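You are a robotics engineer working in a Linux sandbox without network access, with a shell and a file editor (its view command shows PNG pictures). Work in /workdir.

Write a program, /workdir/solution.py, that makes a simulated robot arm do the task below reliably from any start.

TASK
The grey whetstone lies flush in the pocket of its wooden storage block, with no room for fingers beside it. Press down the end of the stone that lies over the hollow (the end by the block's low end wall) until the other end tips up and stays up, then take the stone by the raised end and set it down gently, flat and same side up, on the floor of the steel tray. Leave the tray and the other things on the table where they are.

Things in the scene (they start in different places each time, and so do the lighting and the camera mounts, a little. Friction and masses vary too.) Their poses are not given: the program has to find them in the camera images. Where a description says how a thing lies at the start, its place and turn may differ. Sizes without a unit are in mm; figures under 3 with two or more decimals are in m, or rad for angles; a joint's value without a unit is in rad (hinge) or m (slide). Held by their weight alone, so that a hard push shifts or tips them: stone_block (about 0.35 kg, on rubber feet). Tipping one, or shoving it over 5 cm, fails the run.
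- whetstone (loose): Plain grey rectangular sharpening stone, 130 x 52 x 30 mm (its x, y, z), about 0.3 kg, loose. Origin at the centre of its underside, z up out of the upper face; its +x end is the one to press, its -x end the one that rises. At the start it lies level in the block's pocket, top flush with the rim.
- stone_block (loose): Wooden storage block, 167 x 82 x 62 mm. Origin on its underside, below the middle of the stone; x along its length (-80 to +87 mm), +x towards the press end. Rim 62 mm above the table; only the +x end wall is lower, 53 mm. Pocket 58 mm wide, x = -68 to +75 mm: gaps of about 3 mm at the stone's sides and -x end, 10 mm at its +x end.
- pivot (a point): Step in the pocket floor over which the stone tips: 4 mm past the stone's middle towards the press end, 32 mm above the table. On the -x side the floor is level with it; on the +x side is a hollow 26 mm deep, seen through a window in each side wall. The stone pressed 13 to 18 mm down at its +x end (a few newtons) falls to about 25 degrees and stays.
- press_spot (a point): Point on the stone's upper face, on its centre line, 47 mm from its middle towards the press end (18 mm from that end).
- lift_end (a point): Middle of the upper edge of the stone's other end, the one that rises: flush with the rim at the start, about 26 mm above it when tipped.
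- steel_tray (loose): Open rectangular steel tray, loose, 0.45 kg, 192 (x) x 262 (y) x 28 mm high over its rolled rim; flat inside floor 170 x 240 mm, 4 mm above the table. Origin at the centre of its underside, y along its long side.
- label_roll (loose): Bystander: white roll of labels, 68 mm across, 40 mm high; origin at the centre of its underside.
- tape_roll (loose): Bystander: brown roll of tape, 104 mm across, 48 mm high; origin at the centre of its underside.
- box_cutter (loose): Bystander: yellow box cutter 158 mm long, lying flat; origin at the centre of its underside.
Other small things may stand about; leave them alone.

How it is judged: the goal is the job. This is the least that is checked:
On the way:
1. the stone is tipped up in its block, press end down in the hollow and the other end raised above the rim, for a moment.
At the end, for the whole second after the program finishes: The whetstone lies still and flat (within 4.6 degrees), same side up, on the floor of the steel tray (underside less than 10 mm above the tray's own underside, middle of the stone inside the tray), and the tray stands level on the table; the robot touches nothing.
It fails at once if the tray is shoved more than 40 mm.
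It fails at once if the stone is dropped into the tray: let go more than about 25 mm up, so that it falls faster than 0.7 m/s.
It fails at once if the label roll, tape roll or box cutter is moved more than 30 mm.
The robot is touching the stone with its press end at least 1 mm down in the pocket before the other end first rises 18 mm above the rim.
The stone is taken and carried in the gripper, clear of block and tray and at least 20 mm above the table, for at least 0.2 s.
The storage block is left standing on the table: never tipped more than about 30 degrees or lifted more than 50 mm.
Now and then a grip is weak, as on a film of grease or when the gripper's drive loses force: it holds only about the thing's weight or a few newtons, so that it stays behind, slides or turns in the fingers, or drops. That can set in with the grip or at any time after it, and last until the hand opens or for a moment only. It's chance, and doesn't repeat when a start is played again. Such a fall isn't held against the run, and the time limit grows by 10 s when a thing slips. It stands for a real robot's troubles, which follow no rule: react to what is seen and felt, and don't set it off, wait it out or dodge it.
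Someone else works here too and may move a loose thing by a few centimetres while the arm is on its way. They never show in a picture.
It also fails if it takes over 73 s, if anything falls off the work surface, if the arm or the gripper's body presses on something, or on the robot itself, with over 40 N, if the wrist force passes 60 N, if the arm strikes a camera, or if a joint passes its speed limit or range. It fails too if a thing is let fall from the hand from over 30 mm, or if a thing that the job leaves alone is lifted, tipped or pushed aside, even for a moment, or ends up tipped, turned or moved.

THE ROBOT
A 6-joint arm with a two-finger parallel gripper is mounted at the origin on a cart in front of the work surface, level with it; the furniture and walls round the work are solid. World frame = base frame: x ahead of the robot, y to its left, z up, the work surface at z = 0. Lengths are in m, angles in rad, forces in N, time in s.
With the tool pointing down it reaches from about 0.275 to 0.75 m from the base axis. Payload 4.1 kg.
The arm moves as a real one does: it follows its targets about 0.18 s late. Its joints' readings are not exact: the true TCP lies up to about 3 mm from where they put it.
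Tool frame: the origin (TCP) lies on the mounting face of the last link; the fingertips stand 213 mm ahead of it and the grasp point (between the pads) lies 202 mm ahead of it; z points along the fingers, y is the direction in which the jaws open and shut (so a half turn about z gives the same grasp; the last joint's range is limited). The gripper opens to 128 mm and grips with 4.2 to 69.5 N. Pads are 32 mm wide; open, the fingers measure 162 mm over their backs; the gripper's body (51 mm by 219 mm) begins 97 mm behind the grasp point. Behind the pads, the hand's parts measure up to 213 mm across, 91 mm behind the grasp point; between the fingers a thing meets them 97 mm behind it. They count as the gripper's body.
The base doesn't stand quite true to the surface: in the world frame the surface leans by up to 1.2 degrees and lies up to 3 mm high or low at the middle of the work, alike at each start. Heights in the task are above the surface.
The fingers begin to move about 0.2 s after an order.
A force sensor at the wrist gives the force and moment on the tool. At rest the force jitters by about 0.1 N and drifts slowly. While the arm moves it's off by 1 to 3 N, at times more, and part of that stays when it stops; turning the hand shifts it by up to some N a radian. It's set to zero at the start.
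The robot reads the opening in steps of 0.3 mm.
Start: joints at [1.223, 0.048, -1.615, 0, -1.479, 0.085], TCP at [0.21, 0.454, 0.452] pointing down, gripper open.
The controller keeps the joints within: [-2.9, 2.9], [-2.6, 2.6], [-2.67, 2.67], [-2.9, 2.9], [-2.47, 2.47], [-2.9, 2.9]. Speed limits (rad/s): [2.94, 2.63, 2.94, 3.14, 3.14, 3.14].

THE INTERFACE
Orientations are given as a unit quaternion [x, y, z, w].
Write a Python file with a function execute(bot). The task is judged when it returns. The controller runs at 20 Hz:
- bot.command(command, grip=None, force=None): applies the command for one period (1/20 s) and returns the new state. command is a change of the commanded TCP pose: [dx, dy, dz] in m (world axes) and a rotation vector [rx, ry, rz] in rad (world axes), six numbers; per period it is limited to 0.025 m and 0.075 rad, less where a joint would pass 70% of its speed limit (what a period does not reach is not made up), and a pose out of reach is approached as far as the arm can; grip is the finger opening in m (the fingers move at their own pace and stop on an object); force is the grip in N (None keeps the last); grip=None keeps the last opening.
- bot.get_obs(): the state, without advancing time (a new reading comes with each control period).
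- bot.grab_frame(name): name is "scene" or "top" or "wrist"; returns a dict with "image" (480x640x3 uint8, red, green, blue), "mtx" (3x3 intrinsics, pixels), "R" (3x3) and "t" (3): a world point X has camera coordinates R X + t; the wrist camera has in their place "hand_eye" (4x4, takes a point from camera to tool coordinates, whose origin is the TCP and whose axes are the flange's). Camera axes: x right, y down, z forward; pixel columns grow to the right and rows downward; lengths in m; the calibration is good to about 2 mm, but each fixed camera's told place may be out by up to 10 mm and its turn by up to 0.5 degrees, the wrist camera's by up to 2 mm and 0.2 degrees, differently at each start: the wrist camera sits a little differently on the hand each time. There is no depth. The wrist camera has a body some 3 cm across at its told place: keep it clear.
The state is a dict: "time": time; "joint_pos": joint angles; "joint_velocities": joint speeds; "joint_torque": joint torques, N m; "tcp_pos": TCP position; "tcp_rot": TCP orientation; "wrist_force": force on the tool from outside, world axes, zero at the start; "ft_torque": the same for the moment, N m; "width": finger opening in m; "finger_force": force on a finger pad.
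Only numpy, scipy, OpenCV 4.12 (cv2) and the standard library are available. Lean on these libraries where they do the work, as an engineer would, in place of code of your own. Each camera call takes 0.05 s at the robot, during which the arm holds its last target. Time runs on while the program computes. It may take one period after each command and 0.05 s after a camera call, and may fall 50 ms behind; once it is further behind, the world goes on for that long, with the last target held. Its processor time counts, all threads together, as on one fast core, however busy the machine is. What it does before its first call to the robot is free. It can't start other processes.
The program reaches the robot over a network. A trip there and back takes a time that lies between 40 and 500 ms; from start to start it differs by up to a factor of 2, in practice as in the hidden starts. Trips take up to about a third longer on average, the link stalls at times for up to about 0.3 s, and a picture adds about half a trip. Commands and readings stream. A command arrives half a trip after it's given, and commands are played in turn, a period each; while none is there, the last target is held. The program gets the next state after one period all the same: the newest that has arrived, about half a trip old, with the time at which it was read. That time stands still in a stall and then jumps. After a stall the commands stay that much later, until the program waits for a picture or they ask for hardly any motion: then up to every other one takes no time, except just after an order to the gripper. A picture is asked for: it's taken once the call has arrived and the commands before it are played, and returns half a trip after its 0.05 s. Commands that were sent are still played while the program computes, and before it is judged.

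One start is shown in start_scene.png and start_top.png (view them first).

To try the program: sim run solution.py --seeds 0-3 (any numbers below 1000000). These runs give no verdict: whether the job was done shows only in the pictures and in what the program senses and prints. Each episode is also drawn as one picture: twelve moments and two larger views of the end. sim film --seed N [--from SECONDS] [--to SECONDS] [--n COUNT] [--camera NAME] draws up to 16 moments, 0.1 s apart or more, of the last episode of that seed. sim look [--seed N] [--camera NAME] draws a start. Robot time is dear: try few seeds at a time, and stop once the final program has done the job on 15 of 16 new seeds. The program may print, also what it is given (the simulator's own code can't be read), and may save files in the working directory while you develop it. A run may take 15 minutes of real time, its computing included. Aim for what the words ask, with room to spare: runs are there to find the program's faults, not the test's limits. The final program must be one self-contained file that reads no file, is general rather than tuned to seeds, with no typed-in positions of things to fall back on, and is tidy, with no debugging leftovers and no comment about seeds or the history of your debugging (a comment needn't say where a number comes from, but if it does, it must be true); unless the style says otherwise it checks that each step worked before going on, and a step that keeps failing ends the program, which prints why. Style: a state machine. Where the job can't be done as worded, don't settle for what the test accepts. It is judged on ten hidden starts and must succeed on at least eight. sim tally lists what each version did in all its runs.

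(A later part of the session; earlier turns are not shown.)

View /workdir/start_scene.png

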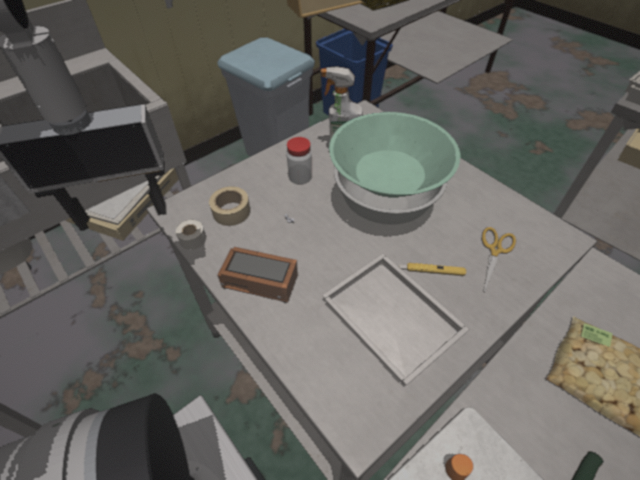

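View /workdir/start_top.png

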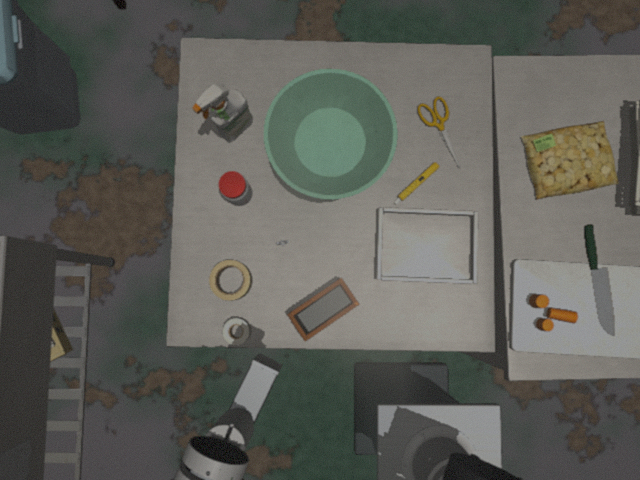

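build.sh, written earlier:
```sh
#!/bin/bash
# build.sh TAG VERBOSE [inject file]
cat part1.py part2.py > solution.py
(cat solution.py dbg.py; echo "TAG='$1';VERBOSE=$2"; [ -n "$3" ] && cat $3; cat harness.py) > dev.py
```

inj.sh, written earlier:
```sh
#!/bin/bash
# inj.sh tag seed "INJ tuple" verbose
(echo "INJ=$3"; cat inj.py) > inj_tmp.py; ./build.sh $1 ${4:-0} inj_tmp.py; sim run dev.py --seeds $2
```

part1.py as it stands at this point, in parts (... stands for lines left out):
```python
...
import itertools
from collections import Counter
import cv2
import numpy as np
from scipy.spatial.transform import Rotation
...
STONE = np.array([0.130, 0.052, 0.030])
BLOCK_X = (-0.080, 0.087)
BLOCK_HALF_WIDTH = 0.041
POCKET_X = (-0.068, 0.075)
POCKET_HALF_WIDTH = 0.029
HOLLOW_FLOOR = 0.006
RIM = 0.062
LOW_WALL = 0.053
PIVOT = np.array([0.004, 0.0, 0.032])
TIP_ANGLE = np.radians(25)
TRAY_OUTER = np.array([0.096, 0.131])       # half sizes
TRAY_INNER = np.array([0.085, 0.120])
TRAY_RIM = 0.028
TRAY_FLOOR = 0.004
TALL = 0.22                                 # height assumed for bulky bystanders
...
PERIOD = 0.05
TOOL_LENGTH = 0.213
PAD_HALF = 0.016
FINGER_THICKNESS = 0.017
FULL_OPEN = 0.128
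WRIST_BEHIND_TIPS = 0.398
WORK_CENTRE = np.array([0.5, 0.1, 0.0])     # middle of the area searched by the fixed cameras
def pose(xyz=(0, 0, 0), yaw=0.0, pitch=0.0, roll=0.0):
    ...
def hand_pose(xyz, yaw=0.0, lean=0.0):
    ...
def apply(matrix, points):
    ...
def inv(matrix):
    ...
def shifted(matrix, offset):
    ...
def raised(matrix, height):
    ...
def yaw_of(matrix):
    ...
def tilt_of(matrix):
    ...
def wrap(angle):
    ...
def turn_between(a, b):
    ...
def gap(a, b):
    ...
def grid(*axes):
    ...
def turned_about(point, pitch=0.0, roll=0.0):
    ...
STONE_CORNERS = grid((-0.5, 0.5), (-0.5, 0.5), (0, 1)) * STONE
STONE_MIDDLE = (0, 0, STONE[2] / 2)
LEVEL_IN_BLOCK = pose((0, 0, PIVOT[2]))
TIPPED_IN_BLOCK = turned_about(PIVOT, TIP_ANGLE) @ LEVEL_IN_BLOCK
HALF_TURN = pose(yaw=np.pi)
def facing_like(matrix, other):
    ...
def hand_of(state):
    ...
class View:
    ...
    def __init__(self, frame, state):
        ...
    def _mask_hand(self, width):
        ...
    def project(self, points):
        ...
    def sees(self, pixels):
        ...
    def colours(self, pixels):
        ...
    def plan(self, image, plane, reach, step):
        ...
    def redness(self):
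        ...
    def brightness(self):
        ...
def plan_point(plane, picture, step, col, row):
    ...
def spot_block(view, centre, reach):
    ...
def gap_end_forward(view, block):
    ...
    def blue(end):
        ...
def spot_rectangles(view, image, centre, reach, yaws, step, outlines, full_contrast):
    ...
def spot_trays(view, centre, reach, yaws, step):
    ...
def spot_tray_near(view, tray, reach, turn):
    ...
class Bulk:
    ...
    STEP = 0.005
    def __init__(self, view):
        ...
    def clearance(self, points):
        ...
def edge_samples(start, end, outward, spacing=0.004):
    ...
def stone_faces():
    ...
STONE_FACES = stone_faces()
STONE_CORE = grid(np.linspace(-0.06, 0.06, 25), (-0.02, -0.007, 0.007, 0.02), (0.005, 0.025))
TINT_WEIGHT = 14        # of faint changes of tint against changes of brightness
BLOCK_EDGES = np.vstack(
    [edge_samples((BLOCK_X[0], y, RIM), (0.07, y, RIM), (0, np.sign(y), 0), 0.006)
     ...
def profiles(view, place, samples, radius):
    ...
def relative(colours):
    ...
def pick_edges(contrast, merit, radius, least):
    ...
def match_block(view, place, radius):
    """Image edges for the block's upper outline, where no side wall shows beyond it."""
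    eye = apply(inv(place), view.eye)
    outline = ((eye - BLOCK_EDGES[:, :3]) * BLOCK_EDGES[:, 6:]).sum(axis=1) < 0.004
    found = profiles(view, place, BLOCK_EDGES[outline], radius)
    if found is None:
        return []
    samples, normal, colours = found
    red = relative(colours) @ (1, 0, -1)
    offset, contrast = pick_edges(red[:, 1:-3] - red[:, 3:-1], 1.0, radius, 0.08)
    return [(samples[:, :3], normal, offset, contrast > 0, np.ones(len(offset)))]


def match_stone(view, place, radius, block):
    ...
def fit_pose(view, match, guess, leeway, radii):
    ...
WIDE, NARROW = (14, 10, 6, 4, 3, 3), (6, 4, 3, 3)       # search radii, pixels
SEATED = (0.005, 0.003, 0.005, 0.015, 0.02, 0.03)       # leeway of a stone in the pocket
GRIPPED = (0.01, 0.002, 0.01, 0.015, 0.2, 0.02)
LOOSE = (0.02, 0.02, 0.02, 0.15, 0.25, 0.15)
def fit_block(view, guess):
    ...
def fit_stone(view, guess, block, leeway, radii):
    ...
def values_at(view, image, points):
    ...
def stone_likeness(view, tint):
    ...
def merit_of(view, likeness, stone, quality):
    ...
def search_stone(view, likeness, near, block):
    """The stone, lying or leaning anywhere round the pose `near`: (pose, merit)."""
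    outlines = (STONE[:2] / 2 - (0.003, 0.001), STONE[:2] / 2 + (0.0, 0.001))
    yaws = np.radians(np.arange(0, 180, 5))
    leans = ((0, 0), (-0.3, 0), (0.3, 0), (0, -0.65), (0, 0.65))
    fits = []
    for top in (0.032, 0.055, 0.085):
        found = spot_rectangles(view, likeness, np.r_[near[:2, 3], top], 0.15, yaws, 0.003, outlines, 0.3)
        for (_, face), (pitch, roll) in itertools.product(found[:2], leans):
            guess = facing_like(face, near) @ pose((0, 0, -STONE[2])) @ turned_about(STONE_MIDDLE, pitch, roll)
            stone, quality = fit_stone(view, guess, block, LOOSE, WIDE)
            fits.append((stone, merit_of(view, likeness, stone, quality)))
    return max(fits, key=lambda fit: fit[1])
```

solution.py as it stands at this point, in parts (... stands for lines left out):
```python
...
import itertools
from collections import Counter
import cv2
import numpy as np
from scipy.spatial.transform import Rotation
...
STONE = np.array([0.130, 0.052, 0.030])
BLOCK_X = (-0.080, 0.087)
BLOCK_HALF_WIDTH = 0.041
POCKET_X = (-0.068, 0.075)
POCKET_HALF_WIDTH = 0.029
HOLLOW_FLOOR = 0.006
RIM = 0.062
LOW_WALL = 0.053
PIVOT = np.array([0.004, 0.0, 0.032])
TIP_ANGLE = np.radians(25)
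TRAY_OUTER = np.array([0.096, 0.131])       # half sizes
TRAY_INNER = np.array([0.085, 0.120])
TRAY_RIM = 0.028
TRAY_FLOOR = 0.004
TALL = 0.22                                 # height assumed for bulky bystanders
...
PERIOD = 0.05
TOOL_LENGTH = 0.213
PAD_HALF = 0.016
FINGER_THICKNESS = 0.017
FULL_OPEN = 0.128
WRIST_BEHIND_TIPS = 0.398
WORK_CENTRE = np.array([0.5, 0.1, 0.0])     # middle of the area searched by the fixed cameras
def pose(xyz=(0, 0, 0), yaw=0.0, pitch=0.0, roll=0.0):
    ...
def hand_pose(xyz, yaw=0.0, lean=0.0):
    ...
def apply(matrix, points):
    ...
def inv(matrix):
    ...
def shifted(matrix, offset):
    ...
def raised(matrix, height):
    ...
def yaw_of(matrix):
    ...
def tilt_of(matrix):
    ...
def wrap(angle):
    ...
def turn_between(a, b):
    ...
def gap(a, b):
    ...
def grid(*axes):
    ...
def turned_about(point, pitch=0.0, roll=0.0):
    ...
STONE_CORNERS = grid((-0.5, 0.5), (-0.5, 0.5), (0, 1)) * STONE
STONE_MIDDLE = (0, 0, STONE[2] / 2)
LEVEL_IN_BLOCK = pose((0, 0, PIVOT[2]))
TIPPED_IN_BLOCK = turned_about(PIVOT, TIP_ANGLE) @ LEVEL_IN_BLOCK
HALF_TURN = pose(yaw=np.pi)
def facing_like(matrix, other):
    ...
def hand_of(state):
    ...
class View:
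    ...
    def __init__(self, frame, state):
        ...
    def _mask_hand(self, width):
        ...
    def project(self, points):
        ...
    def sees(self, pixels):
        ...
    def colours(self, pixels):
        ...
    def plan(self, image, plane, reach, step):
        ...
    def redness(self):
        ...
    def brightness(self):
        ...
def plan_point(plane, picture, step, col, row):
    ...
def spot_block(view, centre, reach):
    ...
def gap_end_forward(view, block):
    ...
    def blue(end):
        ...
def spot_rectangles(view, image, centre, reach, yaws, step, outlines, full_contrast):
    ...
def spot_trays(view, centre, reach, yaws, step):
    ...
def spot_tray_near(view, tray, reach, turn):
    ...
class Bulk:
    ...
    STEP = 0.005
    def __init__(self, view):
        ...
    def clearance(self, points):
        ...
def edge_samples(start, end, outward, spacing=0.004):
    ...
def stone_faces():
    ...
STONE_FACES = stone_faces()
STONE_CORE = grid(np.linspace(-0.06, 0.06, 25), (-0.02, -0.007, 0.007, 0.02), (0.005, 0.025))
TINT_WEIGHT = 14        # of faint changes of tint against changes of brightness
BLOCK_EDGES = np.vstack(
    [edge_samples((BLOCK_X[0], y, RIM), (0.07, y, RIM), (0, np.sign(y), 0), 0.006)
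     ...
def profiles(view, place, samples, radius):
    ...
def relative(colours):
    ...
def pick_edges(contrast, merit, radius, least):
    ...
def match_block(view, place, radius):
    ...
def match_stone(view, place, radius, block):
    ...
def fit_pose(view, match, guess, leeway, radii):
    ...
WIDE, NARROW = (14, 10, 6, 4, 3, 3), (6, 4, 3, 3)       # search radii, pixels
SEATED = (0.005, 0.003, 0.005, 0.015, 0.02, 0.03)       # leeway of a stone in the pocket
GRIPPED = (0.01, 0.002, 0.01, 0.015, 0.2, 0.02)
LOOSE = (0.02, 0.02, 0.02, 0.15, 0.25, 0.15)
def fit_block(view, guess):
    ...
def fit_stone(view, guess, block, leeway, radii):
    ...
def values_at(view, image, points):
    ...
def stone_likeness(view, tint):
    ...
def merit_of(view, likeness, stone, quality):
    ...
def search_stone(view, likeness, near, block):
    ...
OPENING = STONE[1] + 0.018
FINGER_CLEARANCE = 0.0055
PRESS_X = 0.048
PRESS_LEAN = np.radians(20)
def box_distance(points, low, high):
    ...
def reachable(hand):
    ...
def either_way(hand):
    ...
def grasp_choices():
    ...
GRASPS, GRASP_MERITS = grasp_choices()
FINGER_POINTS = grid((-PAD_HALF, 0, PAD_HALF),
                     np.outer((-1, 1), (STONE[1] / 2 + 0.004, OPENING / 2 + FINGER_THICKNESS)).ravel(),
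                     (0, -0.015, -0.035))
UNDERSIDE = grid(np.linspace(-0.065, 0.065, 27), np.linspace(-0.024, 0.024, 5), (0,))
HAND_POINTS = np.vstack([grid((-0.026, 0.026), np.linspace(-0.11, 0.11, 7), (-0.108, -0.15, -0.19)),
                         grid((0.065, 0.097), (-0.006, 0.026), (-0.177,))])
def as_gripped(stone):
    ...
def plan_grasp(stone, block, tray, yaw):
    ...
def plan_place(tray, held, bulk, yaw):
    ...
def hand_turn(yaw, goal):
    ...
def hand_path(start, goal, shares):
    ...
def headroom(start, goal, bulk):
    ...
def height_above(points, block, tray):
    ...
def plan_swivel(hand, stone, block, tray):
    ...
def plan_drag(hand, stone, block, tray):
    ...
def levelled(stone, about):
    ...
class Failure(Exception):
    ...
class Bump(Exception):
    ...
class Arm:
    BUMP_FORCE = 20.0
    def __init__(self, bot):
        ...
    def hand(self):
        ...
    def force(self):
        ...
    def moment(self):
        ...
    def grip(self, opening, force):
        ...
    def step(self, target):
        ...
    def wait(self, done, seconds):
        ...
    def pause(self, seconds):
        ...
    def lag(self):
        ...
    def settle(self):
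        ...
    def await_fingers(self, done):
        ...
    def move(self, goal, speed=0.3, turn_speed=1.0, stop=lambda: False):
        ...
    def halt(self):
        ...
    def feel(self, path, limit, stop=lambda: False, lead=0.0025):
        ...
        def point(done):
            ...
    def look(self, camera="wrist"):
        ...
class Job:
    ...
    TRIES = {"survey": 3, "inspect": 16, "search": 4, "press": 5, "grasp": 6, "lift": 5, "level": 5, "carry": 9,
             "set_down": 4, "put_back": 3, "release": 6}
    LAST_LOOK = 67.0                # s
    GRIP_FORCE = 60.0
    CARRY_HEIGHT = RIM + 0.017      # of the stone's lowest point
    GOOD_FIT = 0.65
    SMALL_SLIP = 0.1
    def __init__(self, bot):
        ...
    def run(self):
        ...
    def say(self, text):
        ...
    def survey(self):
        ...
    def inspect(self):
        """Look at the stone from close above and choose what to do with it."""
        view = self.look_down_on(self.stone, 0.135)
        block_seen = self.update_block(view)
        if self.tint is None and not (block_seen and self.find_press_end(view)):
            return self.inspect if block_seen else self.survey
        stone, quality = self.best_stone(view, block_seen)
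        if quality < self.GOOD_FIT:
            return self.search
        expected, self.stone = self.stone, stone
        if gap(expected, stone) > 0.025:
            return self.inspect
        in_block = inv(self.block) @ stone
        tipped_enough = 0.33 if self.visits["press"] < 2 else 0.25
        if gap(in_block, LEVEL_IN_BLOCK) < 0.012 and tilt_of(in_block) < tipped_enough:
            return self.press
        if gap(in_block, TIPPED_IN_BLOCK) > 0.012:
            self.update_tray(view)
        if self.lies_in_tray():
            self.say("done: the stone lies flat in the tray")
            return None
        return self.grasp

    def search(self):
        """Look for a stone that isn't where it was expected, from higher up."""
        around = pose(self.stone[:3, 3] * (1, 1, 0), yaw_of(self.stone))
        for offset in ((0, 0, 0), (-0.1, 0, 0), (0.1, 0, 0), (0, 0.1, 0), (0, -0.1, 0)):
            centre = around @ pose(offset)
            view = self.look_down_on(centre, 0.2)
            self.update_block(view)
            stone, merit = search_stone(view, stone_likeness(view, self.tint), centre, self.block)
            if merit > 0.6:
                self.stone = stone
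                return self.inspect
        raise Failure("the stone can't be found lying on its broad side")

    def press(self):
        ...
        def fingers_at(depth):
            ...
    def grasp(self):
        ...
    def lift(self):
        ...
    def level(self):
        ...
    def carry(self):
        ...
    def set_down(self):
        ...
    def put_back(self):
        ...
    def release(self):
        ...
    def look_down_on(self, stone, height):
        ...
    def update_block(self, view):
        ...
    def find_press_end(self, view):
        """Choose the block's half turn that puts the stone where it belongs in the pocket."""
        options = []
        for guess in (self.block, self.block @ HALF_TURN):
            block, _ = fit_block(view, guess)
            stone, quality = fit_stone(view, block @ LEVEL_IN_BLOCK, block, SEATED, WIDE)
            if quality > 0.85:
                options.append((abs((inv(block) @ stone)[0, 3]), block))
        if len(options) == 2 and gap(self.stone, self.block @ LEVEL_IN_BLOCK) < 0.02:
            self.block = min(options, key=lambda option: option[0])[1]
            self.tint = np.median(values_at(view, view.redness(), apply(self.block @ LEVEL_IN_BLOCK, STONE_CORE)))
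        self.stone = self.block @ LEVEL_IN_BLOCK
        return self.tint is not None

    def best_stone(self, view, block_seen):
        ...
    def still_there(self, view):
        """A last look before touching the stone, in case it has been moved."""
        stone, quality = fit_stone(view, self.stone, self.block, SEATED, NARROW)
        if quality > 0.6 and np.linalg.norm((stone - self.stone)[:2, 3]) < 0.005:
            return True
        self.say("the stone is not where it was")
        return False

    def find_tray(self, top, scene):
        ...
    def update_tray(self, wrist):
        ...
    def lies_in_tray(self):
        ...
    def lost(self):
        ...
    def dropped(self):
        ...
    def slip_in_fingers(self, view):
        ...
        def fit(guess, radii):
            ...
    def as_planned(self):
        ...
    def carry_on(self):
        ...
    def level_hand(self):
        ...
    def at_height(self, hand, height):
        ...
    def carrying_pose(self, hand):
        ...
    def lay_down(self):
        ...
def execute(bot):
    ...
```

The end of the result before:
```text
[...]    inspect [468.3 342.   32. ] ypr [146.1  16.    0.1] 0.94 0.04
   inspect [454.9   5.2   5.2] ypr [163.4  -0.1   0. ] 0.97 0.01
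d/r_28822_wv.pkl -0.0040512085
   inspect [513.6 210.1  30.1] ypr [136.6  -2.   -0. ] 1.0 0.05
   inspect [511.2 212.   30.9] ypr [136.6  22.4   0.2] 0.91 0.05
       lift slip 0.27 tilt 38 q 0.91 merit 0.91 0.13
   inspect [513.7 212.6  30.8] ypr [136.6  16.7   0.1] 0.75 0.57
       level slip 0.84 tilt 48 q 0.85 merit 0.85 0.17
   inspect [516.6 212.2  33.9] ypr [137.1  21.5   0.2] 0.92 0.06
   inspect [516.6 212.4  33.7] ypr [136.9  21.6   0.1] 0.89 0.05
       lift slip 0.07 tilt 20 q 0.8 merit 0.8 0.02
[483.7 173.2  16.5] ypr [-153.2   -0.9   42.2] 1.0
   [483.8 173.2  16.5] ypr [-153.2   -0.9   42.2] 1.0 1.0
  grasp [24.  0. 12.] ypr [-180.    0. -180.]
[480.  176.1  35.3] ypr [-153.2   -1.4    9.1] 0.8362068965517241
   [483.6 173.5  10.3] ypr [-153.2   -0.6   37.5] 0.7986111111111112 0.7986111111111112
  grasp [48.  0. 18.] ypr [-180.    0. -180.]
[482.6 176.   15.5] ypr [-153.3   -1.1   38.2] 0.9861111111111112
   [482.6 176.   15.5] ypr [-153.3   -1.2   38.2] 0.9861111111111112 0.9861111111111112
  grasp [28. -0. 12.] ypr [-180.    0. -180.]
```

```bash
cd /workdir; python3 - <<'E'
s=open('part2.py').read()
def rep(a,b):
    global s
    assert a in s,a
    s=s.replace(a,b)
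rep("""        if quality > 0.6 and np.linalg.norm((stone - self.stone)[:2, 3]) < 0.005:
            return True
""","""        rivals = [fit_stone(view, shifted(self.stone, along * self.stone[:3, 0] * (1, 1, 0)), self.block,
                            SEATED, WIDE) for along in (-0.045, -0.03, -0.015, 0.015, 0.03, 0.045)]
        beaten = any(better > quality + 0.1 and gap(rival, stone) > 0.008 for rival, better in rivals)
        if quality > 0.55 and not beaten and np.linalg.norm((stone - self.stone)[:2, 3]) < 0.005:
            return True
""")
rep("if quality > 0.85:\n                options","if quality > 0.7:\n                options")
open('part2.py','w').write(s)
E
./build.sh a 0; cat part2.py
```

```text


# ---------------------------------------------------------------------------- planning

OPENING = STONE[1] + 0.018
FINGER_CLEARANCE = 0.0055
PRESS_X = 0.048
PRESS_LEAN = np.radians(20)


def box_distance(points, low, high):
    outside = np.maximum(np.subtract(low, points), points - high)
    return np.linalg.norm(np.maximum(outside, 0), axis=-1) + np.minimum(outside.max(axis=-1), 0)


def reachable(hand):
    """Whether the last joint, and the wrist's distance from the base, are well within range."""
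    wrist = apply(hand, (0, 0, -WRIST_BEHIND_TIPS))
    bearing = np.arctan2(wrist[1], wrist[0])
    return abs(wrap(yaw_of(hand) - bearing)) < 2.55 and 0.28 < np.hypot(*wrist[:2]) < 0.73


def either_way(hand):
    """`hand`, or its half turn if the last joint needs that."""
    return hand if reachable(hand) else hand @ HALF_TURN


def grasp_choices():
    """Hand poses across the stone's width, in its frame, and the merit of each."""
    pad = grid(np.linspace(-0.015, 0.015, 16), (0,), np.linspace(-0.021, -0.001, 11))
    hands, merits = [], []
    for x, z, lean in grid(np.arange(-0.056, 0.057, 0.004), np.arange(0.006, 0.024, 0.001),
                           np.radians((-20, -10, 0, 10, 20))):
        hand = hand_pose((x, 0, z), 0, lean)
        on_pad = apply(hand, pad)
        if on_pad[:, 2].min() < 0.006:
            continue
        covered = np.mean((abs(on_pad[:, 0]) < STONE[0] / 2) & (on_pad[:, 2] < STONE[2]))
        if covered > 0.3:
            hands.append(hand)
            merits.append(min(covered, 0.8) - 3 * abs(x) - 1.5 * lean ** 2)
    return np.array(hands), np.array(merits)


GRASPS, GRASP_MERITS = grasp_choices()
FINGER_POINTS = grid((-PAD_HALF, 0, PAD_HALF),
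                     np.outer((-1, 1), (STONE[1] / 2 + 0.004, OPENING / 2 + FINGER_THICKNESS)).ravel(),
                     (0, -0.015, -0.035))
UNDERSIDE = grid(np.linspace(-0.065, 0.065, 27), np.linspace(-0.024, 0.024, 5), (0,))
HAND_POINTS = np.vstack([grid((-0.026, 0.026), np.linspace(-0.11, 0.11, 7), (-0.108, -0.15, -0.19)),
                         grid((0.065, 0.097), (-0.006, 0.026), (-0.177,))])


def as_gripped(stone):
    """The pose the closing fingers give a stone: one that leans sideways is partly righted."""
    roll = np.arcsin(stone[2, 1])
    return stone @ turned_about(STONE_MIDDLE, roll=-np.clip(roll, -0.38, 0.38) * (abs(roll) > 0.3))


def plan_grasp(stone, block, tray, yaw):
    """The best hand pose for taking the stone, its camera towards `yaw` if possible, or None."""
    hands = stone @ GRASPS
    points = np.einsum("nij,mj->nmi", hands[:, :3, :3], FINGER_POINTS) + hands[:, None, :3, 3]
    by_block, by_tray = apply(inv(block), points), apply(inv(tray), points)
    room = box_distance(by_block, (BLOCK_X[0], -BLOCK_HALF_WIDTH, 0), (BLOCK_X[1], BLOCK_HALF_WIDTH, RIM))
    round_tray = box_distance(by_tray, (*-TRAY_OUTER, -1), (*TRAY_OUTER, TRAY_RIM))
    in_tray = (TRAY_INNER - abs(by_tray[..., :2])).min(axis=-1)
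    room = np.minimum.reduce([room, np.maximum(round_tray, in_tray), by_block[..., 2]]).min(axis=1)
    tilt = np.arccos(np.clip(-hands[:, 2, 2], -1, 1))
    merit = GRASP_MERITS + 10 * np.minimum(room, 0.008) - np.maximum(tilt - 0.3, 0)
    merit[(room < FINGER_CLEARANCE) | (tilt > 0.7)] = -np.inf
    for index in np.argsort(-merit)[:50]:
        if np.isfinite(merit[index]):
            options = sorted((hands[index], hands[index] @ HALF_TURN),
                             key=lambda hand: abs(wrap(yaw_of(hand) - yaw)))
            for hand in filter(reachable, options):
                return hand
    return None


def plan_place(tray, held, bulk, yaw):
    """Where on the tray's floor to lay the stone, whose pose in the hand is `held`, or None.

    Weighs the room to the tray's walls, the hand's room to bulky things and the turn from `yaw`.
    """
    grip = inv(held)
    outline = np.vstack([STONE_CORNERS, apply(grip, FINGER_POINTS)])
    best, most = None, -np.inf
    for turn in np.radians(np.arange(0, 360, 10)):
        turned = pose((0, 0, TRAY_FLOOR), turn)
        points = apply(turned, outline)[:, :2]
        low, high = points.min(axis=0), points.max(axis=0)
        for offset in grid((0, -0.015, 0.015), (0, -0.025, 0.025)):
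            wall = (TRAY_INNER - (high - low) / 2 - abs(offset)).min()
            if wall < 0.012:
                continue
            place = tray @ shifted(turned, (*(offset - (low + high) / 2), 0))
            hand = place @ grip
            room = bulk.clearance(apply(hand, HAND_POINTS))
            merit = (min(wall, 0.03) + 0.1 * wall + 1.5 * min(room, 0.04)
                     - 0.005 * abs(hand_turn(yaw, hand)))
            if merit > most and room > 0.01 and reachable(hand):
                best, most = place, merit
    return best


def hand_turn(yaw, goal):
    """The turn about the vertical from `yaw` to the hand pose `goal`, within the last joint's range."""
    bearing = np.arctan2(goal[1, 3], goal[0, 3])
    return wrap(yaw_of(goal) - bearing) - wrap(yaw - bearing)


def hand_path(start, goal, shares):
    """Hand poses at `shares` of the way from start to goal, the fingertips going straight."""
    yaw = hand_turn(yaw_of(start), goal)
    tilt = turn_between(start, pose(yaw=-yaw) @ goal)
    turns = Rotation.from_rotvec(np.outer(shares, (0, 0, yaw))) * Rotation.from_rotvec(np.outer(shares, tilt))
    hands = start + np.multiply.outer(shares, goal - start)
    hands[:, :3, :3] = turns.as_matrix() @ start[:3, :3]
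    return hands


def headroom(start, goal, bulk):
    """By how much to raise a move so that the hand passes well clear of bulky things."""
    points = np.vstack([apply(hand, HAND_POINTS) for hand in hand_path(start, goal, np.linspace(0, 1, 12))])
    return next(height for height in np.arange(0, 2 * TALL, 0.005)
                if bulk.clearance(points + (0, 0, height)) > 0.015)


def height_above(points, block, tray):
    """The least height of `points` above what is below them: block, tray or table."""
    x, y, _ = apply(inv(block), points).T
    over_block = (x > BLOCK_X[0] - 0.003) & (x < BLOCK_X[1] + 0.003) & (abs(y) < BLOCK_HALF_WIDTH + 0.003)
    over_pocket = (x > POCKET_X[0]) & (x < POCKET_X[1]) & (abs(y) < POCKET_HALF_WIDTH)
    by_tray = abs(apply(inv(tray), points)[:, :2])
    heights = np.select(
        [over_pocket & (x > PIVOT[0] + 0.003), over_pocket, over_block,
         (by_tray < TRAY_INNER - 0.006).all(axis=1), (by_tray < TRAY_OUTER + 0.006).all(axis=1)],
        [HOLLOW_FLOOR, PIVOT[2], RIM, TRAY_FLOOR, TRAY_RIM])
    return (points[:, 2] - block[2, 3] - heights).min()


def plan_swivel(hand, stone, block, tray):
    """Lower a stone that stands on one end and swivels in the fingers, until it nearly lies.

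    Returns the fingertips' path and the stone's last pose. While the stone is steep the hand
    draws back a little faster than an arc about its foot would, so that the foot can't jam.
    """
    corners = apply(stone, STONE_CORNERS)
    foot = apply(inv(stone), corners[np.argsort(corners[:, 2])[:2]].mean(axis=0))
    rest = UNDERSIDE[abs(UNDERSIDE[:, 0] - foot[0]) > 0.045]
    turn = turn_between(stone, pose(yaw=yaw_of(stone)))
    steps = int(np.linalg.norm(turn) / 0.04) + 1
    path = [hand[:3, 3]]
    for _ in range(steps):
        leg = path[-1] - apply(stone, foot)
        step = Rotation.from_rotvec(turn / steps).apply(leg) - leg
        step[:2] *= 1.15 if leg[2] > 0.8 * np.linalg.norm(leg[:2]) else 0.4
        swivel = pose(path[-1] + step)
        swivel[:3, :3] = Rotation.from_rotvec(turn / steps).as_matrix()
        lower = swivel @ pose(-path[-1]) @ stone
        tips = apply(hand, FINGER_POINTS) + path[-1] + step - path[0]
        if min(height_above(apply(lower, rest), block, tray), height_above(tips, block, tray) - 0.006) < 0.004:
            break
        path.append(path[-1] + step)
        stone = lower
    return path, stone


def plan_drag(hand, stone, block, tray):
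    """The least sideways shift that gives a stone standing on one end room to lie and be taken."""
    standing = np.vstack([apply(stone, UNDERSIDE), apply(hand, FINGER_POINTS)])
    foot = standing[standing[:, 2] < standing[:, 2].min() + 0.004].mean(axis=0)
    bed = apply(levelled(stone, foot), grid(np.linspace(-0.075, 0.075, 16), np.linspace(-0.06, 0.06, 13), (0,)))
    least = min(height_above(standing, block, tray), 0) - 0.006
    steps = np.linspace(-0.08, 0.08, 17)
    for shift in sorted(grid(steps, steps, (0,)), key=np.linalg.norm):
        if np.linalg.norm(shift) > 0.08:
            break
        way = np.vstack([standing + share * shift for share in np.linspace(0, 1, 9)])
        if (height_above(bed + shift, block, tray) > -0.012 and height_above(way, block, tray) > least
                and height_above(foot[None] + shift, block, tray) < 0.012):
            return shift
    return np.zeros(3)


def levelled(stone, about):
    """The stone's pose when turned level about the world point `about`."""
    level = pose(yaw=yaw_of(stone))
    return shifted(level, about - apply(level, apply(inv(stone), about)))


# ------------------------------------------------------------------------------ motion

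class Failure(Exception):
    """The job can't go on."""


class Bump(Exception):
    """The hand met something it shouldn't have."""


class Arm:
    BUMP_FORCE = 20.0

    def __init__(self, bot):
        self.bot = bot
        self.state = bot.get_obs()
        self.target = hand_of(self.state)
        self.order = {}

    @property
    def hand(self):
        return hand_of(self.state)

    @property
    def force(self):
        return np.asarray(self.state["wrist_force"])

    @property
    def moment(self):
        """The moment on the tool, in its own axes."""
        return self.hand[:3, :3].T @ self.state["ft_torque"]

    def grip(self, opening, force):
        """Order the fingers; the order goes out with the next step."""
        self.order = {"grip": opening, "force": force}

    def step(self, target):
        flange = (0, 0, -TOOL_LENGTH)
        shift = apply(target, flange) - apply(self.target, flange)
        self.state = self.bot.command(np.r_[shift, turn_between(self.target, target)], **self.order)
        self.target, self.order = target, {}

    def wait(self, done, seconds):
        """Hold the target until done() or the time is up; says whether it was done."""
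        for _ in range(round(seconds / PERIOD)):
            self.step(self.target)
            if done():
                return True
        return False

    def pause(self, seconds):
        self.wait(lambda: False, seconds)

    def lag(self):
        return gap(self.hand, self.target) + 0.2 * np.linalg.norm(turn_between(self.hand, self.target))

    def settle(self):
        self.wait(lambda: self.lag() < 0.0012 and abs(self.state["joint_velocities"]).max() < 0.015, 1.5)

    def await_fingers(self, done):
        return self.wait(lambda: done(self.state["width"]), 2.0)

    def move(self, goal, speed=0.3, turn_speed=1.0, stop=lambda: False):
        """Go smoothly to `goal`. Returns False if stop() ended the move early."""
        start = self.target
        yaw = hand_turn(yaw_of(start), goal)
        tilt = np.linalg.norm(turn_between(start, pose(yaw=-yaw) @ goal))
        seconds = max(gap(start, goal) / speed, (abs(yaw) + 2 * tilt) / turn_speed,
                      np.sqrt(gap(start, goal) / 0.6), 0.1)
        steps = int(np.ceil(np.pi / 2 * seconds / PERIOD))
        for target in hand_path(start, goal, (1 - np.cos(np.linspace(0, np.pi, steps + 1)[1:])) / 2):
            self.step(target)
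            if np.linalg.norm(self.force) > self.BUMP_FORCE:
                self.halt()
                raise Bump
            if stop():
                return False
        return True

    def halt(self):
        """Take the target back to where the hand was last known to be."""
        goal = self.hand
        while gap(self.target, goal) > 1e-6:
            way = goal[:3, 3] - self.target[:3, 3]
            self.step(shifted(self.target, way * min(1, 0.01 / np.linalg.norm(way))))

    def feel(self, path, limit, stop=lambda: False, lead=0.0025):
        """Slide the hand through the points `path`; says whether a force of `limit` stopped it.

        The target never runs more than `lead` ahead of the newest reading, which bounds the
        force on a hard contact however late the readings come.
        """
        rest = self.force
        path = np.vstack([self.target[:3, 3], path])
        run = np.r_[0, np.cumsum(np.linalg.norm(np.diff(path, axis=0), axis=1))]

        def point(done):
            return np.array([np.interp(done, run, axis) for axis in path.T])

        done, heading = 0.0, np.zeros(3)
        for _ in range(round((3 + run[-1] / lead) / PERIOD)):
            ahead = (self.target[:3, 3] - self.hand[:3, 3]) @ heading
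            if stop() or (done >= run[-1] and ahead < 0.0005):
                break
            done = min(done + np.clip(lead - ahead, 0, lead / 4), run[-1])
            way = point(done) - self.target[:3, 3]
            if np.linalg.norm(way) > 1e-6:
                heading = way / np.linalg.norm(way)
            self.step(shifted(self.target, way))
            if np.linalg.norm(self.force - rest) > limit:
                self.halt()
                return True
        return False

    def look(self, camera="wrist"):
        frame = self.bot.grab_frame(camera)
        self.state = self.bot.get_obs()
        return View(frame, self.state)


# ----------------------------------------------------------------------------- the job

class Job:
    """The state machine. Each state is a method that returns the next state, or None."""
    TRIES = {"survey": 3, "inspect": 16, "search": 4, "press": 5, "grasp": 6, "lift": 5, "level": 5, "carry": 9,
             "set_down": 4, "put_back": 3, "release": 6}
    LAST_LOOK = 67.0                # s
    GRIP_FORCE = 60.0
    CARRY_HEIGHT = RIM + 0.017      # of the stone's lowest point
    GOOD_FIT = 0.65
    SMALL_SLIP = 0.1

    def __init__(self, bot):
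        self.arm = Arm(bot)
        self.block = self.tray = self.bulk = None
        self.stone = None           # where it was last seen, or is expected
        self.held = None            # its pose in the hand
        self.scene_tray = None      # the tray as the scene camera, with its own errors, puts it
        self.tint = None            # the stone's colour; known once its press end is
        self.press_depth = 0.0135
        self.visits = Counter()

    def run(self):
        state = self.survey
        while state:
            name = state.__name__
            self.visits[name] += 1
            if self.visits[name] > self.TRIES[name]:
                raise Failure(f"the step '{name}' keeps failing")
            if name in ("inspect", "search") and self.arm.state["time"] > self.LAST_LOOK and self.lies_in_tray():
                raise Failure("the stone is down in the tray, but there is no time left to check it")
< truncated lines 344-403 >
...ock)
            if merit > 0.6:
                self.stone = stone
                return self.inspect
        raise Failure("the stone can't be found lying on its broad side")

    def press(self):
        """Press the stone's end over the hollow down with the shut fingers.

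        The hand leans so that only the tips' outer edge bears, well out from the pivot, and it
        follows the stone's face as that swings towards the low wall. A straight push would jam
        on friction and shove the stone back from the pivot.
        """
        arm = self.arm

        def fingers_at(depth):
            swing = 0.62 * min(depth, 0.01) + 0.3 * max(depth - 0.01, 0)
            edge = hand_pose((PRESS_X + swing, 0, RIM - depth), np.pi, -PRESS_LEAN)
            return either_way(self.block @ edge @ pose((PAD_HALF, 0, 0)))

        arm.grip(0.0, 30)
        arm.move(fingers_at(-0.012))
        arm.settle()
        if not arm.await_fingers(lambda width: width < 0.003) or not self.still_there(arm.look()):
            return self.inspect
        if not arm.feel([fingers_at(0.01)[:3, 3]], 6.0, lead=0.004):
            arm.feel([fingers_at(self.press_depth)[:3, 3]], 3.0)
        arm.pause(0.2)
        self.press_depth = min(self.press_depth + 0.003, 0.022)
        arm.move(arm.target @ pose((0, 0, -0.045)))
        self.stone = self.block @ TIPPED_IN_BLOCK
        return self.inspect

    def grasp(self):
        """Close the fingers on the stone's sides, clear of block and tray."""
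        arm = self.arm
        hand = plan_grasp(as_gripped(self.stone), self.block, self.tray, yaw_of(arm.target))
        if hand is None:
            raise Failure("no room for the fingers beside the stone")
        arm.grip(OPENING, 30)
        arm.move(hand @ pose((0, 0, -0.04)))
        arm.settle()
        if not self.still_there(arm.look()):
            return self.inspect
        arm.move(hand @ pose((0, 0, -0.009)), 0.06)
        if arm.feel([hand[:3, 3]], 4.0):
            arm.move(arm.target @ pose((0, 0, -0.002)))
        arm.settle()
        arm.grip(0.0, self.GRIP_FORCE)
        arm.await_fingers(lambda width: width < STONE[1] + 0.003)
        arm.pause(0.3)
        if abs(arm.state["width"] - STONE[1]) > 0.004:
            self.say("the fingers did not close on the stone")
            return self.release
        self.held = inv(arm.hand) @ as_gripped(self.stone)
        return self.lift

    def lift(self):
        """Draw the stone a little way up, away from the low wall, and check the grip."""
        arm = self.arm
        in_pocket = gap(self.stone, self.block @ TIPPED_IN_BLOCK) < 0.015
        away = -0.006 * self.block[:3, 0] * in_pocket
        arm.move(shifted(arm.target, away + (0, 0, 0.03)), 0.08, stop=self.dropped)
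        arm.settle()
        if self.dropped():
            return self.release
        if self.slip_in_fingers(arm.look()) > 0.14:
            arm.move(shifted(arm.target, -away))
            return self.put_back
        return self.level

    def level(self):
        """Turn the stone level at carrying height, and check the grip."""
        arm = self.arm
        hand = self.carrying_pose(self.level_hand())
        arm.move(raised(hand, headroom(hand, hand, self.bulk)), 0.08, 0.7, self.dropped)
        arm.settle()
        return self.carry_on()

    def carry(self):
        """Bring the stone over the tray, and see that both are as planned."""
        arm = self.arm
        hand = self.level_hand()
        place = plan_place(self.tray, self.held, self.bulk, yaw_of(hand))
        if place is None:
            self.say("no safe way to lay the stone in the tray")
            return self.put_back
        start, goal = self.carrying_pose(hand), self.carrying_pose(place @ inv(self.held))
        extra = headroom(start, goal, self.bulk)
        if gap(raised(start, extra), arm.target) > 0.004 or tilt_of(inv(hand) @ arm.target) > 0.02:
            arm.move(raised(start, extra), 0.1, 0.7, self.dropped)
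            arm.settle()
        rest = arm.moment
        arrived = not self.dropped() and arm.move(
            raised(goal, extra), 0.11, 0.6, lambda: self.dropped() or np.linalg.norm(arm.moment - rest) > 0.15)
        if not arrived:
            arm.halt()
        arm.settle()
        return self.set_down if arrived and self.as_planned() else self.carry_on()

    def set_down(self):
        """Lower the stone to just above the tray's rim, look once more, and lay it on the floor."""
        arm = self.arm
        arm.move(self.at_height(arm.target, self.tray[2, 3] + TRAY_RIM + 0.015), 0.12, stop=self.dropped)
        arm.settle()
        if not self.as_planned():
            return self.carry_on()
        self.lay_down()
        return self.release

    def put_back(self):
        """Lower a badly held stone on to whatever is below, to take it anew."""
        self.lay_down()
        return self.release

    def release(self):
        """Open the fingers and draw them back."""
        arm = self.arm
        arm.grip(OPENING, 30)
        self.held = None
        if not arm.await_fingers(lambda width: width > OPENING - 0.004):
            return self.release
        arm.pause(0.15)
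        arm.move(arm.target @ pose((0, 0, -0.04)), 0.12)
        return self.inspect

    # What is where.

    def look_down_on(self, stone, height):
        arm = self.arm
        hand = either_way(hand_pose((*stone[:2, 3], max(height, stone[2, 3] + 0.1)), yaw_of(stone) + np.pi))
        hand = hand @ pose((-0.035, -0.01, 0))
        if arm.target[2, 3] < RIM + 0.025:
            arm.move(raised(arm.target, RIM + 0.03 - arm.target[2, 3]))
        arm.grip(FULL_OPEN, 30)
        arm.move(hand)
        arm.settle()
        return arm.look()

    def update_block(self, view):
        """Fit the block anew if the view shows it; says whether it did."""
        block, quality = fit_block(view, self.block)
        if quality < 0.85:
            rough = spot_block(view, self.block[:3, 3], 0.2)
            if rough is not None:
                block, quality = fit_block(view, raised(facing_like(rough, self.block), self.block[2, 3]))
        if quality > 0.6:
            self.block = block
        return quality > 0.6

    def find_press_end(self, view):
        """Choose the block's half turn that puts the stone where it belongs in the pocket."""
        options = []
        for guess in (self.block, self.block @ HALF_TURN):
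            block, _ = fit_block(view, guess)
            stone, quality = fit_stone(view, block @ LEVEL_IN_BLOCK, block, SEATED, WIDE)
            if quality > 0.7:
                options.append((abs((inv(block) @ stone)[0, 3]), block))
        if len(options) == 2 and gap(self.stone, self.block @ LEVEL_IN_BLOCK) < 0.02:
            self.block = min(options, key=lambda option: option[0])[1]
            self.tint = np.median(values_at(view, view.redness(), apply(self.block @ LEVEL_IN_BLOCK, STONE_CORE)))
        self.stone = self.block @ LEVEL_IN_BLOCK
        return self.tint is not None

    def best_stone(self, view, block_seen):
        """Fit the stone, favouring the ways it can lie at rest: (pose, quality)."""
        flat = pose((*self.stone[:2, 3], self.block[2, 3] + TRAY_FLOOR / 2), yaw_of(self.stone))
        guesses = [flat] if self.stone[2, 3] - flat[2, 3] < 0.015 else []
        if block_seen:
            guesses += [self.block @ turned_about(PIVOT, share * TIP_ANGLE) @ LEVEL_IN_BLOCK
                        for share in (0, 0.35, 0.65, 1)]
        likeness = stone_likeness(view, self.tint)
        fits = [fit_stone(view, guess, self.block, SEATED, WIDE) for guess in guesses]
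        stone, merit = max([(self.stone, 0.0)] + [(fit[0], merit_of(view, likeness, *fit)) for fit in fits],
                           key=lambda pair: pair[1])
        if merit < 0.8:
            found, better = search_stone(view, likeness, self.stone, self.block)
            if better > merit + 0.15:
                return found, better
        return stone, merit

    def still_there(self, view):
        """A last look before touching the stone, in case it has been moved."""
        stone, quality = fit_stone(view, self.stone, self.block, SEATED, NARROW)
        rivals = [fit_stone(view, shifted(self.stone, along * self.stone[:3, 0] * (1, 1, 0)), self.block,
                            SEATED, WIDE) for along in (-0.045, -0.03, -0.015, 0.015, 0.03, 0.045)]
        beaten = any(better > quality + 0.1 and gap(rival, stone) > 0.008 for rival, better in rivals)
        if quality > 0.55 and not beaten and np.linalg.norm((stone - self.stone)[:2, 3]) < 0.005:
            return True
        self.say("the stone is not where it was")
        return False

    def find_tray(self, top, scene):
        """Search the top picture for the tray, and cross-check with the scene picture."""
        distinct = []
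        for score, tray in spot_trays(top, WORK_CENTRE, 0.35, np.radians(np.arange(0, 180, 3)), 0.003):
            if all(gap(tray, other) > 0.04 for _, other in distinct):
                distinct.append((score, tray))
        pairs = [(first, spot_tray_near(scene, first[1], 0.04, 4.5)) for first in distinct[:5]]
        (score, tray), (check, self.scene_tray) = max(pairs, key=lambda pair: pair[0][0] * pair[1][0])
        self.tray = shifted(tray, (self.scene_tray - tray)[:3, 3] / 2)
        return score * check > 0.45

    def update_tray(self, wrist):
        """Follow the tray with the scene camera, and refine its pose with the wrist picture."""
        scene = self.arm.look("scene")
        self.tray = raised(self.tray, self.block[2, 3] - self.tray[2, 3])
        options = []
        for reach, turn, bonus in ((0.006, 0, 0.08), (0.08, 21, 0.0)):
            score, seen = spot_tray_near(scene, self.scene_tray, reach, turn)
            seen = self.scene_tray if bonus else seen
            tray = seen @ inv(self.scene_tray) @ self.tray
            check, refined = spot_tray_near(wrist, tray, 0.018, 3)
            options.append((score + check + bonus, seen, refined if check > 0.45 else tray))
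        _, self.scene_tray, self.tray = max(options, key=lambda option: option[0])

    def lies_in_tray(self):
        corners = apply(inv(self.tray) @ self.stone, STONE_CORNERS)
        return (tilt_of(self.stone) < 0.07 and corners[:, 2].min() < TRAY_FLOOR + 0.014
                and (abs(corners[:, :2]) < TRAY_OUTER).all())

    # The stone in the hand.

    def lost(self):
        return self.arm.state["width"] < STONE[1] - 0.008

    def dropped(self):
        """Follow the held stone, and say whether the fingers have lost it."""
        if self.held is not None and self.lost():
            self.say("the stone slipped out of the fingers")
            self.held = None
        elif self.held is not None:
            self.stone = self.arm.hand @ self.held
        return self.held is None

    def slip_in_fingers(self, view):
        """Measure how the stone sits in the fingers. Returns its slip, as an angle."""
        before, likeness = view.hand @ self.held, stone_likeness(view, self.tint)

        def fit(guess, radii):
            stone, quality = fit_stone(view, guess, self.block, GRIPPED, radii)
            return stone, merit_of(view, likeness, stone, quality)

        stone, merit = fit(before, NARROW)
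        if merit < 0.8:
            guesses = [view.hand @ turned_about((0, 0, -0.008), turn) @ self.held
                       for turn in np.radians(np.arange(-90, 91, 7.5))]
            fits = [fit(guess, WIDE) for guess in guesses
                    if apply(guess, STONE_MIDDLE)[2] < apply(before, STONE_MIDDLE)[2] + 0.002]
            stone, merit = max(fits + [(stone, merit + 0.1)], key=lambda pair: pair[1])
        if merit < 0.4:
            self.say("the stone can't be made out in the fingers")
            return np.inf
        held = inv(view.hand) @ stone
        slip = max(np.linalg.norm(turn_between(before, stone)), gap(inv(held), inv(self.held)) / 0.05)
        if slip > self.SMALL_SLIP:
            self.say(f"the stone has slipped in the fingers, and tilts {np.degrees(tilt_of(stone)):.0f} degrees")
            self.stone, self.held = stone, held
        return slip

    def as_planned(self):
        """Whether the stone is held as before, with room below it in the tray."""
        if self.dropped():
            return False
        view = self.arm.look()
        slip, planned = self.slip_in_fingers(view), self.tray
        self.update_tray(view)
        points = np.vstack([apply(self.stone, STONE_CORNERS), apply(view.hand, FINGER_POINTS)])
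        room = (TRAY_INNER - abs(apply(inv(self.tray), points)[:, :2])).min()
        if room < 0.01 or (room < 0.02 and gap(planned, self.tray) > 0.008):
            self.say("the tray is not where it was thought to be")
            return False
        return not self.SMALL_SLIP < slip < np.inf

    def carry_on(self):
        """Check the grip and choose the next state: a stone that has swung down is put down."""
        if self.dropped():
            return self.release
        slip = self.slip_in_fingers(self.arm.look())
        steady = slip < np.inf and tilt_of(self.stone) < 0.25 and tilt_of(self.level_hand()) < 0.5
        return self.carry if steady else self.put_back

    def level_hand(self):
        """The hand turned about its fingertips so that the stone is level."""
        hand = self.arm.target
        return levelled(hand @ self.held, hand[:3, 3]) @ inv(self.held)

    def at_height(self, hand, height):
        """`hand` moved up or down to put the stone's lowest corner at `height`."""
        return raised(hand, height - apply(hand @ self.held, STONE_CORNERS)[:, 2].min())

    def carrying_pose(self, hand):
        return self.at_height(hand, self.block[2, 3] + self.CARRY_HEIGHT)

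    def lay_down(self):
        """Lower the stone until it rests; if it hangs askew, let it swivel down in a loose grip."""
        arm = self.arm
        stone = arm.target @ self.held
        clear = height_above(apply(stone, UNDERSIDE), self.block, self.tray) - 0.01
        if clear > 0:
            arm.move(raised(arm.target, -clear), 0.06, stop=self.dropped)
        arm.settle()
        if tilt_of(stone) > 0.2 and not self.dropped():
            shift = plan_drag(arm.target, arm.target @ self.held, self.block, self.tray)
            arm.move(shifted(arm.target, shift), 0.05, stop=self.dropped)
            arm.settle()
        if self.dropped():
            return
        if tilt_of(stone) > 0.2:
            arm.grip(0.0, 6)
            path, self.stone = plan_swivel(arm.target, arm.target @ self.held, self.block, self.tray)
            arm.feel(path, 15.0, self.lost, lead=0.012)
            arm.settle()
        elif not arm.feel([raised(arm.target, -0.04)[:3, 3]], 3.5, self.dropped) and not self.dropped():
            raise Failure("nothing was felt below the stone")


def execute(bot):
    try:
        Job(bot).run()
    except Failure as reason:
        print(f"Stopped: {reason}.")
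```

```bash
cd /workdir; python3 - <<'E'
s=open('part2.py').read()
def rep(a,b):
    global s
    assert a in s,a
    s=s.replace(a,b)
def between(a,b,new):
    global s
    i=s.index(a); j=s.index(b,i); s=s[:i]+new+s[j:]
rep("""        arrived = not self.dropped() and arm.move(
            raised(goal, extra), 0.11, 0.6, lambda: self.dropped() or np.linalg.norm(arm.moment - rest) > 0.15)
        if not arrived:
            arm.halt()
        arm.settle()
        return self.set_down if arrived and self.as_planned() else self.carry_on()
""","""
        def disturbed():
            return self.dropped() or np.linalg.norm(arm.moment - rest) > 0.15

        if self.dropped() or not arm.move(raised(goal, extra), 0.11, 0.6, disturbed):
            arm.halt()
            arm.settle()
            return self.after_grip_check()
        arm.settle()
        return self.trouble_over_tray() or self.set_down
""")
rep("""        if not self.as_planned():
            return self.carry_on()
        self.lay_down()
""","""        remedy = self.trouble_over_tray()
        if remedy:
            return remedy
        self.lay_down()
""")
rep("return self.carry_on()","return self.after_grip_check()")
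rep("def carry_on(self):","def after_grip_check(self):")
between("    def as_planned(self)","    def after_grip_check",'''    def trouble_over_tray(self):
        """Check the grip and the room in the tray below. Returns the state that helps, or None."""
        if self.dropped():
            return self.release
        view = self.arm.look()
        slip, planned = self.slip_in_fingers(view), self.tray
        self.update_tray(view)
        if self.SMALL_SLIP < slip < np.inf:
            return self.put_back
        points = np.vstack([apply(self.stone, STONE_CORNERS), apply(view.hand, FINGER_POINTS)])
        room = (TRAY_INNER - abs(apply(inv(self.tray), points)[:, :2])).min()
        if room < 0.01 or (room < 0.02 and gap(planned, self.tray) > 0.008):
            self.say("the tray is not where it was thought to be")
            return self.carry
        return None

''')
between("    def lay_down(self)","def execute",'''    def lay_down(self):
        """Lower the stone until it rests on what is below."""
        arm = self.arm
        stone = arm.target @ self.held
        clear = height_above(apply(stone, UNDERSIDE), self.block, self.tray) - 0.01
        if clear > 0:
            arm.move(raised(arm.target, -clear), 0.06, stop=self.dropped)
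        arm.settle()
        if self.dropped():
            return
        if tilt_of(stone) > self.SMALL_SLIP:
            self.swivel_down()
        elif not arm.feel([raised(arm.target, -0.04)[:3, 3]], 3.5, self.dropped) and not self.dropped():
            raise Failure("nothing was felt below the stone")

    def swivel_down(self):
        """Draw a stone that hangs askew to a free place, and let it swivel flat in a loose grip."""
        arm = self.arm
        shift = plan_drag(arm.target, arm.target @ self.held, self.block, self.tray)
        arm.move(shifted(arm.target, shift), 0.05, stop=self.dropped)
        arm.settle()
        if not self.dropped():
            arm.grip(0.0, 6)
            path, self.stone = plan_swivel(arm.target, arm.target @ self.held, self.block, self.tray)
            arm.feel(path, 15.0, self.lost, lead=0.012)
            arm.settle()


''')
rep("""    corners = apply(stone, STONE_CORNERS)
    foot = apply(inv(stone), corners[np.argsort(corners[:, 2])[:2]].mean(axis=0))
""","""    corners = apply(stone, STONE_CORNERS)
    foot = STONE_CORNERS[np.argsort(corners[:, 2])[:2]].mean(axis=0)
""")
rep("""    path = [hand[:3, 3]]
    for _""","""    drop = (0, 0, np.clip(height_above(apply(stone, UNDERSIDE), block, tray), 0, 0.01))
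    path, stone = [hand[:3, 3] - drop], shifted(stone, np.negative(drop))
    for _""")
rep("+ path[-1] + step - path[0]","+ path[-1] + step - hand[:3, 3]")
rep("self.look_down_on(centre, 0.2)","self.look_down_on(centre, TALL)")
rep('''    TRIES = {"survey": 3, "inspect": 16, "search": 4, "press": 5, "grasp": 6, "lift": 5, "level": 5, "carry": 9,
             "set_down": 4, "put_back": 3, "release": 6}
    LAST_LOOK = 67.0                # s
''','''    TRIES = {"survey": 3, "inspect": 16, "search": 4, "press": 5, "grasp": 6, "lift": 5, "level": 5,
             "carry": 9, "set_down": 4, "put_back": 3, "release": 6}
    LAST_LOOK = 67.0                # s; a later check of the result would overrun the time limit
''')
rep("    GOOD_FIT = 0.65\n    SMALL_SLIP = 0.1\n","    GOOD_FIT = 0.65\n    SMALL_SLIP = 0.1                # rad; less is within the camera's error\n")
rep("""            self.tint = np.median(values_at(view, view.redness(), apply(self.block @ LEVEL_IN_BLOCK, STONE_CORE)))
""","""            core = apply(self.block @ LEVEL_IN_BLOCK, STONE_CORE)
            self.tint = np.median(values_at(view, view.redness(), core))
""")
rep("""        arm = self.arm
        hand = either_way(hand_pose((*stone[:2, 3], max(height, stone[2, 3] + 0.1)), yaw_of(stone) + np.pi))
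        hand = hand @ pose((-0.035, -0.01, 0))
""",'''        """A wrist picture with the stone in the middle, between the open fingers."""
        arm = self.arm
        above = hand_pose((*stone[:2, 3], max(height, stone[2, 3] + 0.1)), yaw_of(stone) + np.pi)
        hand = either_way(above) @ pose((-0.035, -0.01, 0))
''')
rep("""        for reach, turn, bonus in ((0.006, 0, 0.08), (0.08, 21, 0.0)):
            score, seen = spot_tray_near(scene, self.scene_tray, reach, turn)
            seen = self.scene_tray if bonus else seen
""","""        unmoved = spot_tray_near(scene, self.scene_tray, 0.006, 0)[0] + 0.08, self.scene_tray
        for score, seen in (unmoved, spot_tray_near(scene, self.scene_tray, 0.08, 21)):
""")
rep("score + check + bonus","score + check")
rep("(pose, quality).\"\"\"\n        flat","(pose, merit).\"\"\"\n        flat")
rep("""        stone, quality = self.best_stone(view, block_seen)
        if quality <""","""        stone, merit = self.best_stone(view, block_seen)
        if merit <""")
open('part2.py','w').write(s)
s=open('part1.py').read()
rep("""    found = profiles(view, place, BLOCK_EDGES[outline], radius)
    if found is None:
""","""    found = profiles(view, place, BLOCK_EDGES[outline], radius)
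    if found is None or len(found[0]) < len(BLOCK_EDGES) / 2:
""")
open('part1.py','w').write(s)
E
./inj.sh wc 8 "('carry',1.8,99,'weak')"; ./inj.sh dc 9 "('carry',2.0,0.6,'drop')"; ./inj.sh ws 12 "('set_down',-0.5,99,'weak')"
```

```text
seed 8: ran (35.25 s, 1.1 s of it while the program computed)
  peaks (forces smoothed over 0.04 s; joint_speed as a share of its limit): {'wrist_N': 4.2, 'joint_speed': 0.34}
  printed:
      0.0 s  survey
      0.7 s  inspect
      4.2 s  press
     11.0 s  inspect
     13.4 s  grasp
     19.5 s  lift
     21.1 s  level
     23.8 s  carry
     25.2 INJECT ('carry', 1.8, 99, 'weak')
     26.8 s  the stone has slipped in the fingers, and tilts 45 degrees
     26.8 s  put_back
     28.3 s  release
     29.6 s  inspect
     31.7 s  inspect
     33.7 s  grasp
    Stopped: no room for the fingers beside the stone
     33.7 s  end
    saved 29406_wc
seed 8 drawn, picture: /workdir/pics/film_18_8.png
1 run
seed 9: ran (52.93 s, 3.8 s of it while the program computed)
  peaks (forces smoothed over 0.04 s; joint_speed as a share of its limit): {'wrist_N': 4.66, 'joint_speed': 0.39}
  printed:
      0.0 s  survey
      0.6 s  inspect
      3.8 s  press
     10.9 s  inspect
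     13.0 s  grasp
     18.8 s  lift
     20.3 s  level
     23.0 s  carry
     24.7 INJECT ('carry', 2.0, 0.6, 'drop')
     26.2 s  the stone slipped out of the fingers
     26.2 s  release
     27.7 s  inspect
     29.8 s  search
     36.3 s  inspect
     38.6 s  search
     40.9 s  inspect
     42.8 s  search
     45.0 s  inspect
     46.8 s  search
     48.6 s  inspect
     51.4 s  grasp
    Stopped: no room for the fingers beside the stone
     51.4 s  end
    saved 30466_dc
seed 9 drawn, picture: /workdir/pics/film_19_9.png
1 run
seed 12: ran (38.91 s, 1.06 s of it while the program computed)
  peaks (forces smoothed over 0.04 s; joint_speed as a share of its limit): {'wrist_N': 9.15, 'joint_speed': 0.24}
  printed:
      0.0 s  survey
      0.6 s  inspect
      4.9 s  press
     12.3 s  inspect
     14.7 s  grasp
     20.9 s  lift
     22.4 s  level
     25.2 s  carry
     29.6 s  set_down
     28.5 INJECT ('set_down', -0.5, 99, 'weak')
     31.4 s  the stone has slipped in the fingers, and tilts 61 degrees
     32.0 s  put_back
     33.0 s  release
     34.4 s  inspect
     37.4 s  done: the stone lies flat in the tray
     37.4 s  end
    saved 27612_ws
seed 12 drawn, picture: /workdir/pics/film_20_12.png
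1 run
```

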